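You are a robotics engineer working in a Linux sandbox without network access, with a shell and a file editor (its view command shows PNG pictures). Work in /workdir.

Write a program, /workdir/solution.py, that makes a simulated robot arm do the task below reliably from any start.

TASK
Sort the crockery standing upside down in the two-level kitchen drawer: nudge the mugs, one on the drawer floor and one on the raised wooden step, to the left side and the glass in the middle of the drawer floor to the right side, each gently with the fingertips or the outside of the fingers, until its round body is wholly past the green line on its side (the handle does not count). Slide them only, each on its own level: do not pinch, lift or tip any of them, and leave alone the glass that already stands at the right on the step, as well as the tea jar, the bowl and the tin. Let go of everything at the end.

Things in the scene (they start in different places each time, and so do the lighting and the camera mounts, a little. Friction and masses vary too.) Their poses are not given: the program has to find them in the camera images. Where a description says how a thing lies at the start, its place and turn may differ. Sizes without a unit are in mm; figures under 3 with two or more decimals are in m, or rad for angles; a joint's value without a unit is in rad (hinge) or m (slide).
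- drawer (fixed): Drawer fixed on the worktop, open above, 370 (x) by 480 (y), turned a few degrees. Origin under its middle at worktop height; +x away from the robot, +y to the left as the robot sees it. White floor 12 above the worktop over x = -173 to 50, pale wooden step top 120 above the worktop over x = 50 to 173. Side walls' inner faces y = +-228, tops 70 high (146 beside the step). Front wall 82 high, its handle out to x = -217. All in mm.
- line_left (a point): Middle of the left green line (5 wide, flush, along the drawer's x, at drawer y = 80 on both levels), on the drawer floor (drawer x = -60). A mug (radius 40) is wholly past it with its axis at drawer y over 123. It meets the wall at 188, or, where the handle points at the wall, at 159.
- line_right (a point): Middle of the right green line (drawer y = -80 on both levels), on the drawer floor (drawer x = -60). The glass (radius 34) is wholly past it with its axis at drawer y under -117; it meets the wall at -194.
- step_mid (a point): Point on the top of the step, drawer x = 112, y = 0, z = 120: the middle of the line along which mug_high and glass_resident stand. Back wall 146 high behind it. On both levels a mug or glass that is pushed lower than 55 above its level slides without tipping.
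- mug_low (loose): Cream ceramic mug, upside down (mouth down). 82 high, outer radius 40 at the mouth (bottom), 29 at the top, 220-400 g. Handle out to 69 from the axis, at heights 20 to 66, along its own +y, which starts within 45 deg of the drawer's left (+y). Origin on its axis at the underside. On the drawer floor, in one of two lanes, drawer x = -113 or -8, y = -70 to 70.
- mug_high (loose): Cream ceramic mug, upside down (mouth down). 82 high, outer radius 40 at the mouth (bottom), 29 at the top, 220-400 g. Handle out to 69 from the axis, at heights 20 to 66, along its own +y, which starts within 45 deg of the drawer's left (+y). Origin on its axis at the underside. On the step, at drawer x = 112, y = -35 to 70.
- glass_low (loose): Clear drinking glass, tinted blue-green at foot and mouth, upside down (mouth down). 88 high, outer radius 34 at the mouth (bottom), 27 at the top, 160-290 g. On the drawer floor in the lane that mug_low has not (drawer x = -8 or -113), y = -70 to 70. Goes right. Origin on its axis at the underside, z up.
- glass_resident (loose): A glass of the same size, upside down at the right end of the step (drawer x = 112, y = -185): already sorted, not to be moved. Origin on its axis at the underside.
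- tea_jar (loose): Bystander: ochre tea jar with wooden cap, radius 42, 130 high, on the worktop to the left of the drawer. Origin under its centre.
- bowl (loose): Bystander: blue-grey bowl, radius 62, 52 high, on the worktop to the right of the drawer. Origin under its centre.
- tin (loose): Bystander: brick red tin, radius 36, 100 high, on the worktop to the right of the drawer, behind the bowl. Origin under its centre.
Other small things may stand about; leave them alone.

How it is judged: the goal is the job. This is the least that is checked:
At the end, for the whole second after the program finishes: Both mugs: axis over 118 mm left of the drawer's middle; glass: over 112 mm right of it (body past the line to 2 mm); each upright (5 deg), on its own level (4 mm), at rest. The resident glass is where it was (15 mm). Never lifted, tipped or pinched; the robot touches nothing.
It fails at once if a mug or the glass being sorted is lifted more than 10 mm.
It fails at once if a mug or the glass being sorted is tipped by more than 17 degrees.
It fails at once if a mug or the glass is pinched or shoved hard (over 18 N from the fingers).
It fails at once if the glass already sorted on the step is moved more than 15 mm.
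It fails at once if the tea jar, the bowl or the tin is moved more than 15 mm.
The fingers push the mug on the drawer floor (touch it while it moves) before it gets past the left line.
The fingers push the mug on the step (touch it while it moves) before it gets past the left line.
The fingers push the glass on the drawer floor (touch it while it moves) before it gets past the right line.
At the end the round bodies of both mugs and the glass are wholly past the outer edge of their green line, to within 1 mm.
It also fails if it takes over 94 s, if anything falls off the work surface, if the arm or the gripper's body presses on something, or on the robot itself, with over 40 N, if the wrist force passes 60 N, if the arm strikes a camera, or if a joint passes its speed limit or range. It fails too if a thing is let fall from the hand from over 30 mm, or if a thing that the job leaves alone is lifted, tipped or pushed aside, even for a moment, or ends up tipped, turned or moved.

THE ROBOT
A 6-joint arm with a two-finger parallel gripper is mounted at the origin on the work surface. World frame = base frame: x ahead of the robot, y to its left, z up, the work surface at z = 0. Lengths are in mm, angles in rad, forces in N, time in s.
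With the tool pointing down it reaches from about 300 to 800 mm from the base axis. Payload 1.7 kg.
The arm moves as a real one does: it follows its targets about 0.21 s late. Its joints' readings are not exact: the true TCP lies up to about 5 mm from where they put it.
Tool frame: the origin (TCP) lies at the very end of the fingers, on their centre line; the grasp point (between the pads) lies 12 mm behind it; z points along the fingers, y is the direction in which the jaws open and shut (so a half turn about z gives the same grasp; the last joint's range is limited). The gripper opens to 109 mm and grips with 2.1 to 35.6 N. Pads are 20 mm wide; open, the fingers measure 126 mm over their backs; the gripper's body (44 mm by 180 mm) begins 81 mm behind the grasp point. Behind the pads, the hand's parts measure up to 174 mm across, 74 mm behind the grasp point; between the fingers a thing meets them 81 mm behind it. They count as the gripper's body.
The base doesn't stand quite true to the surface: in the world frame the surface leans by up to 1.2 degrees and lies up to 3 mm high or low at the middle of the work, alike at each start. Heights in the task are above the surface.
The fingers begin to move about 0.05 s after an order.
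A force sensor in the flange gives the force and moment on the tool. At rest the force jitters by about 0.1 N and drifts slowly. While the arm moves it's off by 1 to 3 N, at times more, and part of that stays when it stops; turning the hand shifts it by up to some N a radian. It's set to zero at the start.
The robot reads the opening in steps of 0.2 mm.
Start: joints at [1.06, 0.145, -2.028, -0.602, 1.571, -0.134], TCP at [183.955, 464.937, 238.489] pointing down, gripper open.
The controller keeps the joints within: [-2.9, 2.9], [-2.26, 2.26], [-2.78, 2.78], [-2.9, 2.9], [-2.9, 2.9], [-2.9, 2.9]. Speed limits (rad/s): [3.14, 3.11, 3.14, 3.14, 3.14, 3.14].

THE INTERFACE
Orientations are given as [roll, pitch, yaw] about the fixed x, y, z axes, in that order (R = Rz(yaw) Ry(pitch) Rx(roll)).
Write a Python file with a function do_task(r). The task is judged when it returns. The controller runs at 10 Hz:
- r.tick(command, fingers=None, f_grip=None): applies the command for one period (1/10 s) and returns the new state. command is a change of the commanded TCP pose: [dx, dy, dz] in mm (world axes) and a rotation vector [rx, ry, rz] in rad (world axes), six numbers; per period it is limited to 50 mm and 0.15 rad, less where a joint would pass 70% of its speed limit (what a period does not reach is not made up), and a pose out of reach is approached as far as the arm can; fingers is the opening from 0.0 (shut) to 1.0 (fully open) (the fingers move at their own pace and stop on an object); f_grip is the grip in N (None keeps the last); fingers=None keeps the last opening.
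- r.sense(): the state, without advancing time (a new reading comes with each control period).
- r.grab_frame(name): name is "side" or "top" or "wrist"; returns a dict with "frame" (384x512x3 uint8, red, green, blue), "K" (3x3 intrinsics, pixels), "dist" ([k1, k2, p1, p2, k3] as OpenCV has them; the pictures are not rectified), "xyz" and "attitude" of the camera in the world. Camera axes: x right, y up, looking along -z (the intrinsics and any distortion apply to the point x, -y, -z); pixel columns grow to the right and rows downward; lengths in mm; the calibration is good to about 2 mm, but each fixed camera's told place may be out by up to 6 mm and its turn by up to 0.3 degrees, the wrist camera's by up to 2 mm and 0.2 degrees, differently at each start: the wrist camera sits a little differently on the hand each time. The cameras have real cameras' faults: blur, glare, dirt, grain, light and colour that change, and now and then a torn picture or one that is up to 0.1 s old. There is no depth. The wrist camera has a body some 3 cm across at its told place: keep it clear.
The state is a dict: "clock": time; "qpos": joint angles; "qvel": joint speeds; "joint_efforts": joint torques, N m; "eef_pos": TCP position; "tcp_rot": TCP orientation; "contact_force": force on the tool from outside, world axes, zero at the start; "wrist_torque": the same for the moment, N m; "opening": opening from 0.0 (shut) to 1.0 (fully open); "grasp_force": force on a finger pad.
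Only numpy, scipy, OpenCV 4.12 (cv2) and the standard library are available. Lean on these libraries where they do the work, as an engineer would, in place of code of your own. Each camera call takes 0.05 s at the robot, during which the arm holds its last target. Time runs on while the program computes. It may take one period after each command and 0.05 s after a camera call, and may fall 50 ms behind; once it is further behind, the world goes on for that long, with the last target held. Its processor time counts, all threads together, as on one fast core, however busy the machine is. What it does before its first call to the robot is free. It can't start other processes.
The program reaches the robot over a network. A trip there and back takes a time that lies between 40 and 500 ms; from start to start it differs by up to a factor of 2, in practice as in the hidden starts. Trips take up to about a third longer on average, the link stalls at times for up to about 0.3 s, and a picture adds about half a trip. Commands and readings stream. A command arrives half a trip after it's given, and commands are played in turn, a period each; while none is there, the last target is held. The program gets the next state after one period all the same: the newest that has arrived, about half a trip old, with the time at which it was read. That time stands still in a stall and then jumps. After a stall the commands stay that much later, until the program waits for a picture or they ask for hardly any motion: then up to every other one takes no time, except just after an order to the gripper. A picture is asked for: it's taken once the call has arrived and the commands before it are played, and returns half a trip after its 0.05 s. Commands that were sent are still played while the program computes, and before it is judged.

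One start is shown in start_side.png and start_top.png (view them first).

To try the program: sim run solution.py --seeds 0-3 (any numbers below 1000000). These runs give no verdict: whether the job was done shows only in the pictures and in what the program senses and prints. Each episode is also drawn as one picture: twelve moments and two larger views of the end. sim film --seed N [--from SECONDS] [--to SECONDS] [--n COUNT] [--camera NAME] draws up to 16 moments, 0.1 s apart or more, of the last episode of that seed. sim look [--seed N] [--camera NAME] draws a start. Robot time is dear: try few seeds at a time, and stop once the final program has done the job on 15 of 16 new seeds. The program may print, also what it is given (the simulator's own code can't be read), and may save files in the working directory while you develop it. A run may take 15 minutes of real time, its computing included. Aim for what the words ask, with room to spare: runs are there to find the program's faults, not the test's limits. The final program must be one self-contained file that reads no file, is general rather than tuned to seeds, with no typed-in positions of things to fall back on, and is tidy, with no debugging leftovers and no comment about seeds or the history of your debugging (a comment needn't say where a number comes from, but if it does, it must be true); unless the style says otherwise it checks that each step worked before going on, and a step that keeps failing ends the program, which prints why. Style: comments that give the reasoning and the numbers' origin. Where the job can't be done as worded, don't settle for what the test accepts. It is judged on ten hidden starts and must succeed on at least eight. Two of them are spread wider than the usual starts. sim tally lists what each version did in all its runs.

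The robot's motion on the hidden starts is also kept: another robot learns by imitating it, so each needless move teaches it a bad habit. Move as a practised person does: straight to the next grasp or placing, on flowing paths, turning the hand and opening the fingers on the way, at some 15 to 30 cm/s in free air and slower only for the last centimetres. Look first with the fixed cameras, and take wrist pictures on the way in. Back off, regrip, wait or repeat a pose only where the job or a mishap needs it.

View /workdir/start_side.png

View /workdir/start_top.png

```bash
cd /workdir; ls -la; sim --help; sim run --help; sim look --help; sim film --help; nproc; python3 -c "import matplotlib; print(1)"
```

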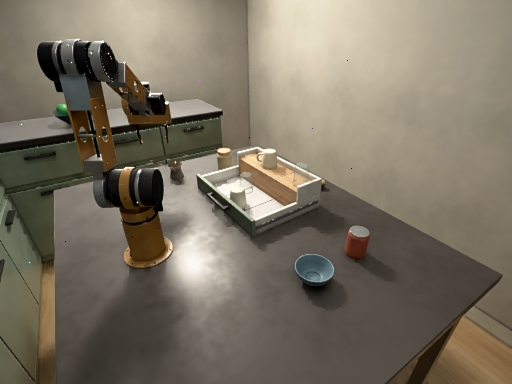

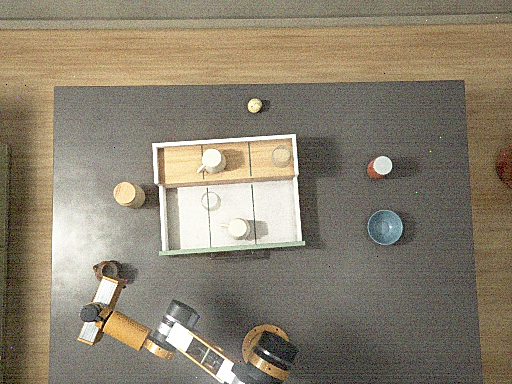

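```text
total 668
drwxr-xr-x  3 agent agent   4096 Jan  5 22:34 .
drwxr-xr-x 23 root  root    4096 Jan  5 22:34 ..
drwxr-xr-x  2 agent agent   4096 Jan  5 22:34 pics
-rw-r--r--  1 agent agent 214746 Jan  1  1970 start_side.png
-rw-r--r--  1 agent agent 453996 Jan  1  1970 start_top.png
usage: sim [-h] {run,look,film,tally} ...

positional arguments:
  {run,look,film,tally}

options:
  -h, --help            show this help message and exit
usage: sim run [-h] [--seeds SEEDS] [--film] program

positional arguments:
  program

options:
  -h, --help     show this help message and exit
  --seeds SEEDS
  --film
usage: sim look [-h] [--seed SEED] [--camera CAMERA]

options:
  -h, --help       show this help message and exit
  --seed SEED
  --camera CAMERA
usage: sim film [-h] [--seed SEED] [--from START] [--to STOP] [--n N]
                [--camera CAMERA]

options:
  -h, --help       show this help message and exit
  --seed SEED
  --from START
  --to STOP
  --n N
  --camera CAMERA
4
Traceback (most recent call last):
  File "<string>", line 1, in <module>
    import matplotlib; print(1)
    ^^^^^^^^^^^^^^^^^
ModuleNotFoundError: No module named 'matplotlib'
```

```bash
cd /workdir; mkdir -p data; cat > probe0.py <<'E'
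import pickle, time, numpy as np
def do_task(r):
    s=r.sense(); print(s)
    out={'s':s}
    for n in ['top','side','wrist','top']:
        f=r.grab_frame(n); out.setdefault(n,[]).append(f)
        print(n,{k:np.round(v,3).tolist() for k,v in f.items() if k!='frame'}, r.sense()['clock'])
    pickle.dump(out,open('data/p0_%d.pkl'%(abs(out['top'][0]['xyz'][0]*1000)),'wb'))
E
time sim run probe0.py --seeds 0-3; ls -lt data pics
```

```text
seed 0: ran (2.32 s)
  peaks (forces smoothed over 0.04 s; joint_speed as a share of its limit): {'wrist_N': 0.07, 'joint_speed': 0.0}
  printed:
    {'clock': 0.0, 'qpos': array([ 1.05997845,  0.14560069, -2.02907399, -0.60192259,  1.57079928,
           -0.13404971]), 'qvel': array([ 0.00198975, -0.00113015, -0.00381862, -0.00202045, -0.00249304,
            0.00019773]), 'joint_efforts': array([ 1.06568627e-01, -2.46440349e+01,  1.28879188e+01, -3.18597562e+00,
           -3.72160991e-03,  1.06390918e-02]), 'eef_pos': array([183.74576887, 464.54202083, 237.67795594]), 'tcp_rot': array([-3.14132834e+00,  1.93782413e-03,  1.19402841e+00]), 'contact_force': array([0., 0., 0.]), 'wrist_torque': array([-2.95309417e-05, -4.15509784e-04,  2.51346190e-04]), 'grasp_force': 0.0, 'opening': 1.0001838573267146}
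    top {'K': [[529.76, 0.0, 269.66], [0.0, 529.76, 205.58], [0.0, 0.0, 1.0]], 'dist': [0.049, 0.0, 0.0, 0.0, 0.0], 'xyz': [307.424, -32.843, 1881.419], 'attitude': [0.109, 0.012, -1.578]} 0.1667
    side {'K': [[279.477, 0.0, 258.604], [0.0, 279.477, 194.689], [0.0, 0.0, 1.0]], 'dist': [0.0, 0.0, 0.0, 0.0, 0.0], 'xyz': [-90.361, -889.035, 659.509], 'attitude': [1.08, -0.007, -0.594]} 0.4333
    wrist {'K': [[314.144, 0.0, 261.828], [0.0, 313.744, 194.684], [0.0, 0.0, 1.0]], 'dist': [-0.055, 0.061, -0.0, 0.001, -0.021], 'xyz': [222.555, 524.939, 400.355], 'attitude': [-0.255, -0.0, -0.378]} 0.6667
    top {'K': [[529.76, 0.0, 269.66], [0.0, 529.76, 205.58], [0.0, 0.0, 1.0]], 'dist': [0.049, 0.0, 0.0, 0.0, 0.0], 'xyz': [307.424, -32.843, 1881.419], 'attitude': [0.109, 0.012, -1.578]} 0.9417
seed 1: ran (2.12 s)
  peaks (forces smoothed over 0.04 s; joint_speed as a share of its limit): {'wrist_N': 0.07, 'joint_speed': 0.0}
  printed:
    {'clock': 0.0, 'qpos': array([ 1.06000152,  0.14562182, -2.02910615, -0.60194554,  1.57080579,
           -0.13398871]), 'qvel': array([-0.00052273,  0.00064097, -0.00328275, -0.00065954,  0.00449842,
            0.00336791]), 'joint_efforts': array([  0.11230619, -24.67872984,  12.90101391,  -3.18204637,
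             0.02551572,   0.02469454]), 'eef_pos': array([183.7298317 , 464.53992591, 237.65792203]), 'tcp_rot': array([-3.14131795e+00,  1.96703815e-03,  1.19399049e+00]), 'contact_force': array([0., 0., 0.]), 'wrist_torque': array([0.00481599, 0.00321048, 0.00181472]), 'grasp_force': 0.0, 'opening': 1.0001838573267146}
    top {'K': [[529.76, 0.0, 269.66], [0.0, 529.76, 205.58], [0.0, 0.0, 1.0]], 'dist': [0.049, 0.0, 0.0, 0.0, 0.0], 'xyz': [289.764, -22.525, 1902.476], 'attitude': [0.114, 0.017, -1.591]} 0.15
    side {'K': [[279.477, 0.0, 258.604], [0.0, 279.477, 194.689], [0.0, 0.0, 1.0]], 'dist': [0.0, 0.0, 0.0, 0.0, 0.0], 'xyz': [-90.901, -874.881, 674.096], 'attitude': [1.067, 0.024, -0.611]} 0.35
    wrist {'K': [[314.144, 0.0, 261.828], [0.0, 313.744, 194.684], [0.0, 0.0, 1.0]], 'dist': [-0.055, 0.061, -0.0, 0.001, -0.021], 'xyz': [222.586, 524.994, 400.07], 'attitude': [-0.255, -0.0, -0.378]} 0.5667
    top {'K': [[529.76, 0.0, 269.66], [0.0, 529.76, 205.58], [0.0, 0.0, 1.0]], 'dist': [0.049, 0.0, 0.0, 0.0, 0.0], 'xyz': [289.764, -22.525, 1902.476], 'attitude': [0.114, 0.017, -1.591]} 0.7667
seed 2: ran (2.17 s)
  peaks (forces smoothed over 0.04 s; joint_speed as a share of its limit): {'wrist_N': 0.07, 'joint_speed': 0.0}
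  printed:
    {'clock': 0.0, 'qpos': array([ 1.06003256,  0.14562261, -2.02909132, -0.60192474,  1.5707807 ,
           -0.13397021]), 'qvel': array([-0.00097582, -0.00162745,  0.00213027,  0.00080256,  0.00273794,
           -0.00247382]), 'joint_efforts': array([ 1.06663675e-01, -2.47020522e+01,  1.28868848e+01, -3.18650307e+00,
           -1.32083305e-03, -1.90029635e-02]), 'eef_pos': array([183.72085256, 464.54381935, 237.65986787]), 'tcp_rot': array([-3.14134195e+00,  1.97709550e-03,  1.19400303e+00]), 'contact_force': array([0., 0., 0.]), 'wrist_torque': array([-7.39309822e-05,  6.99658807e-04,  5.27608125e-04]), 'grasp_force': 0.0, 'opening': 1.0001838573267146}
    top {'K': [[529.76, 0.0, 269.66], [0.0, 529.76, 205.58], [0.0, 0.0, 1.0]], 'dist': [0.049, 0.0, 0.0, 0.0, 0.0], 'xyz': [301.153, -5.636, 1908.073], 'attitude': [0.113, -0.005, -1.556]} 0.225
    side {'K': [[279.477, 0.0, 258.604], [0.0, 279.477, 194.689], [0.0, 0.0, 1.0]], 'dist': [0.0, 0.0, 0.0, 0.0, 0.0], 'xyz': [-94.787, -871.212, 695.87], 'attitude': [1.053, -0.01, -0.614]} 0.425
    wrist {'K': [[314.144, 0.0, 261.828], [0.0, 313.744, 194.684], [0.0, 0.0, 1.0]], 'dist': [-0.055, 0.061, -0.0, 0.001, -0.021], 'xyz': [222.57, 524.965, 400.228], 'attitude': [-0.255, -0.0, -0.378]} 0.6083
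    top {'K': [[529.76, 0.0, 269.66], [0.0, 529.76, 205.58], [0.0, 0.0, 1.0]], 'dist': [0.049, 0.0, 0.0, 0.0, 0.0], 'xyz': [301.153, -5.636, 1908.073], 'attitude': [0.113, -0.005, -1.556]} 0.8167
seed 3: ran (2.1 s)
  peaks (forces smoothed over 0.04 s; joint_speed as a share of its limit): {'wrist_N': 0.07, 'joint_speed': 0.0}
  printed:
    {'clock': 0.0, 'qpos': array([ 1.06001019,  0.14561846, -2.02911435, -0.60192736,  1.57083683,
           -0.13400086]), 'qvel': array([-0.00157416,  0.00181583,  0.00021744,  0.0015258 , -0.00018131,
           -0.0016206 ]), 'joint_efforts': array([ 8.45190292e-02, -2.47412361e+01,  1.28809242e+01, -3.15681956e+00,
            1.11645156e-02, -3.73847349e-03]), 'eef_pos': array([183.7162185 , 464.53866486, 237.6522582 ]), 'tcp_rot': array([-3.14128409e+00,  1.98570642e-03,  1.19401131e+00]), 'contact_force': array([0., 0., 0.]), 'wrist_torque': array([-0.00379137,  0.00059383,  0.00289025]), 'grasp_force': 0.0, 'opening': 1.0001838573267146}
    top {'K': [[529.76, 0.0, 269.66], [0.0, 529.76, 205.58], [0.0, 0.0, 1.0]], 'dist': [0.049, 0.0, 0.0, 0.0, 0.0], 'xyz': [314.176, -22.444, 1908.875], 'attitude': [0.093, 0.015, -1.547]} 0.15
    side {'K': [[279.477, 0.0, 258.604], [0.0, 279.477, 194.689], [0.0, 0.0, 1.0]], 'dist': [0.0, 0.0, 0.0, 0.0, 0.0], 'xyz': [-110.821, -865.19, 660.343], 'attitude': [1.081, -0.011, -0.612]} 0.35
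    wrist {'K': [[314.144, 0.0, 261.828], [0.0, 313.744, 194.684], [0.0, 0.0, 1.0]], 'dist': [-0.055, 0.061, -0.0, 0.001, -0.021], 'xyz': [222.587, 524.995, 400.07], 'attitude': [-0.255, -0.0, -0.378]} 0.5583
    top {'K': [[529.76, 0.0, 269.66], [0.0, 529.76, 205.58], [0.0, 0.0, 1.0]], 'dist': [0.049, 0.0, 0.0, 0.0, 0.0], 'xyz': [314.176, -22.444, 1908.875], 'attitude': [0.093, 0.015, -1.547]} 0.7583
4 run
data:
total 9232
-rw-r--r-- 1 agent agent 2361485 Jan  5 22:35 p0_307423.pkl
-rw-r--r-- 1 agent agent 2361485 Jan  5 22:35 p0_314176.pkl
-rw-r--r-- 1 agent agent 2361485 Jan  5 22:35 p0_301153.pkl
-rw-r--r-- 1 agent agent 2361485 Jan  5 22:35 p0_289763.pkl

pics:
total 0

real	0m7.498s
user	0m0.024s
sys	0m0.004s
```

```bash
cd /workdir; cat > v0.py <<'E'
import pickle,glob,cv2,numpy as np,os
fs=sorted(glob.glob('data/p0_*'),key=os.path.getmtime)
D=[pickle.load(open(f,'rb')) for f in fs]
t=[cv2.resize(d['top'][0]['frame'][100:290,120:360],None,fx=3,fy=3,interpolation=cv2.INTER_CUBIC) for d in D]
cv2.imwrite('a.png',np.vstack([np.hstack(t[:2]),np.hstack(t[2:4])])[...,::-1])
t=[cv2.resize(D[0]['wrist'][0]['frame'],None,fx=1.5,fy=1.5),cv2.resize(D[0]['side'][0]['frame'][20:164,20:212],None,fx=4,fy=4,interpolation=cv2.INTER_CUBIC)]+[cv2.resize(d['side'][0]['frame'][110:254,170:362],None,fx=4,fy=4,interpolation=cv2.INTER_CUBIC) for d in D[:2]]
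cv2.imwrite('b.png',np.vstack([np.hstack(t[:2]),np.hstack(t[2:4])])[...,::-1])
E
python3 v0.py; sim look --seed 1; ls pics
```

View /workdir/a.png

View /workdir/b.png

```text
picture: /workdir/pics/look_1.png
look_1.png
```

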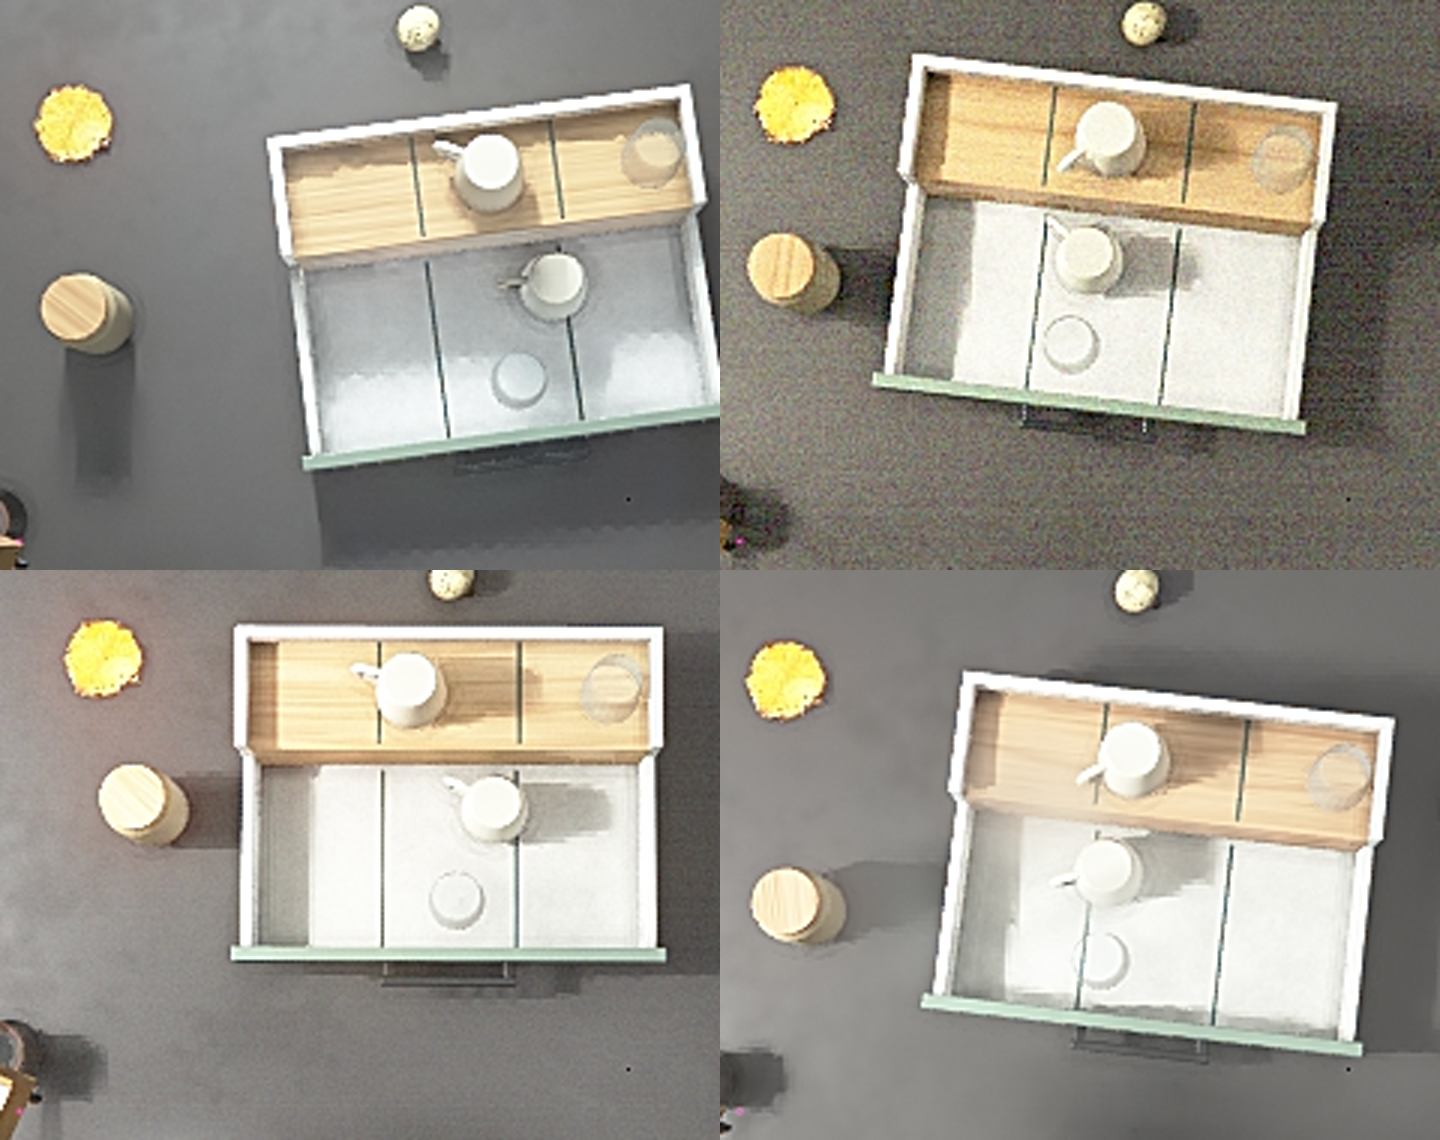

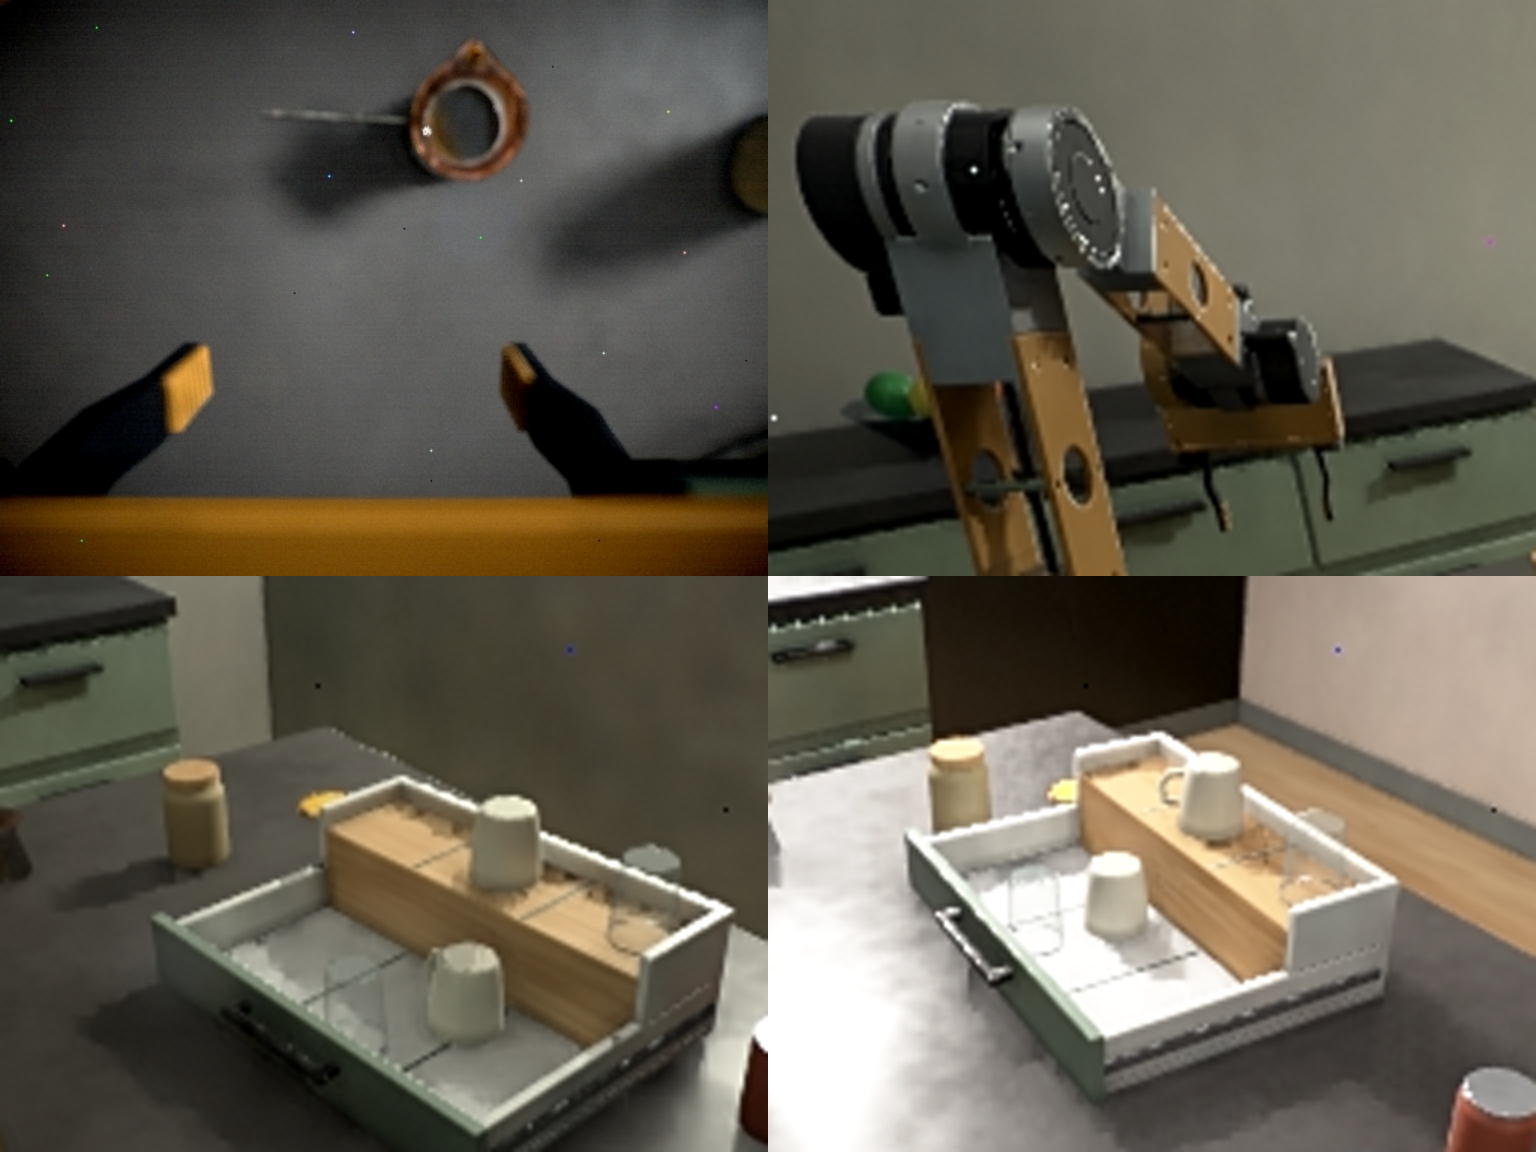

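```bash
cd /workdir; cat > probe1.py <<'E'
import pickle, time, numpy as np
from scipy.spatial.transform import Rotation as Ro
def do_task(r):
    s=r.sense(); out={'top':r.grab_frame('top'),'side':r.grab_frame('side'),'w':[]}
    p=s['eef_pos'].copy(); R=Ro.from_euler('xyz',s['tcp_rot'])
    def go(q,yaw,n):
        nonlocal p,R
        R1=Ro.from_euler('xyz',[np.pi,0,yaw]); rv=(R1*R.inv()).as_rotvec(); d=np.array(q)-p
        u=np.diff((1-np.cos(np.linspace(0,np.pi,n+1)))/2)
        for k in u: r.tick(np.r_[d*k,rv*k],fingers=0.3)
        for i in range(5):
            s=r.tick(np.zeros(6)); print(round(s['clock'],2),np.round(s['eef_pos']-q,1),np.round(s['contact_force'],1))
        p=np.array(q,float);R=R1
        out['w'].append((r.grab_frame('wrist'),r.sense(),r.grab_frame('side'),r.grab_frame('top')))
    go([520,60,270],np.pi/2,22)
    go([650,-70,250],np.pi/2,10)
    pickle.dump(out,open('data/p1_%d.pkl'%(abs(out['top']['xyz'][0]*1000)),'wb'))
E
sim run probe1.py --seeds 4-9 | head -40; cat > v1.py <<'E'
import pickle,glob,cv2,numpy as np,os
fs=sorted(glob.glob('data/p1_*'))
D=[pickle.load(open(f,'rb')) for f in fs]
t=[d['w'][k][0]['frame'] for k in (0,1) for d in D]
cv2.imwrite('a.png',np.vstack([np.hstack(t[i:i+3]) for i in range(0,12,3)])[...,::-1])
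E
python3 v1.py; ls pics; sim film --seed 4 --n 1 --from 4 --camera foo
```

View /workdir/a.png

```text
seed 4: ran (7.01 s)
  peaks (forces smoothed over 0.04 s; joint_speed as a share of its limit): {'wrist_N': 0.88, 'joint_speed': 0.34}
  printed:
    2.62 [-11.   12.1   1.5] [ 1.5 -1.6  0.6]
    2.72 [-5.2  5.5  1.7] [ 0.6 -0.2  0. ]
    2.82 [-2.2  2.4  1.4] [ 1.2 -0.4  0.4]
    2.92 [-0.9  1.4  1.2] [1.1 0.1 0.1]
    3.02 [-0.4  1.   1.1] [ 0.5 -0.3 -0.1]
    4.67 [-36.8  38.7   7.5] [ 2.4 -0.  -0.2]
    4.78 [-21.7  23.    4.2] [ 1.9 -1.1  0.8]
    4.88 [-10.6  11.3   1.7] [2.1 0.7 1.2]
    4.97 [-4.7  4.9  0.3] [ 0.3 -0.3 -0.3]
    5.07 [-1.8  2.2  0.3] [ 0.6  0.4 -0.6]
seed 5: ran (7.43 s)
  peaks (forces smoothed over 0.04 s; joint_speed as a share of its limit): {'wrist_N': 0.6, 'joint_speed': 0.34}
  printed:
    2.81 [-12.2  13.6   1.4] [ 0.1 -0.4  0.6]
    2.92 [-5.6  5.9  1.7] [ 0.2 -0.9 -0.2]
    3.02 [-2.3  2.6  1.4] [-0.1 -0.7  0.2]
    3.12 [-1.   1.4  1.1] [-1.1 -0.6 -0.2]
    3.22 [-0.4  1.1  1.2] [-0.4 -0.5  0.2]
    5.03 [-18.8  19.3   2.4] [-0.8  0.8 -0.5]
    5.13 [-8.3  8.2  0.1] [ 0.5 -0.8  0.6]
    5.23 [-3.3  2.9 -0.9] [-0.2 -0.8  0.1]
    5.33 [-1.2  1.3  0. ] [-0.3 -0.4 -0.8]
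    5.42 [-0.4  1.   1.1] [-0.8 -0.5 -0.5]
seed 6: ran (6.78 s)
  peaks (forces smoothed over 0.04 s; joint_speed as a share of its limit): {'wrist_N': 1.02, 'joint_speed': 0.34}
  printed:
    2.57 [-24.4  28.7  -0. ] [-0.1  0.1  1. ]
    2.67 [-13.8  15.5   0.9] [-1.2  0.9 -0.2]
    2.77 [-7.5  8.   1.3] [-1.4  0.4 -0.6]
    2.87 [-3.2  3.5  1.3] [-1.7  0.1  0.1]
    2.97 [-1.4  1.8  1.1] [-1.5  0.1 -0.2]
    4.59 [-12.9  13.1   1.2] [-1.7 -0.7  0.4]
    4.69 [-5.4  5.1 -0.6] [-1.6 -0.1  0.7]
    4.79 [-2.1  1.9 -0.7] [-1.2  0.   0.3]
    4.89 [-0.7  1.1  0.7] [-1.3  0.7 -0.3]
    4.99 [-0.1  1.   1.5] [-1.7  0.3 -0.2]
seed 7: ran (7.05 s)
look_1.png
refused: cameras: side, top, wrist
```

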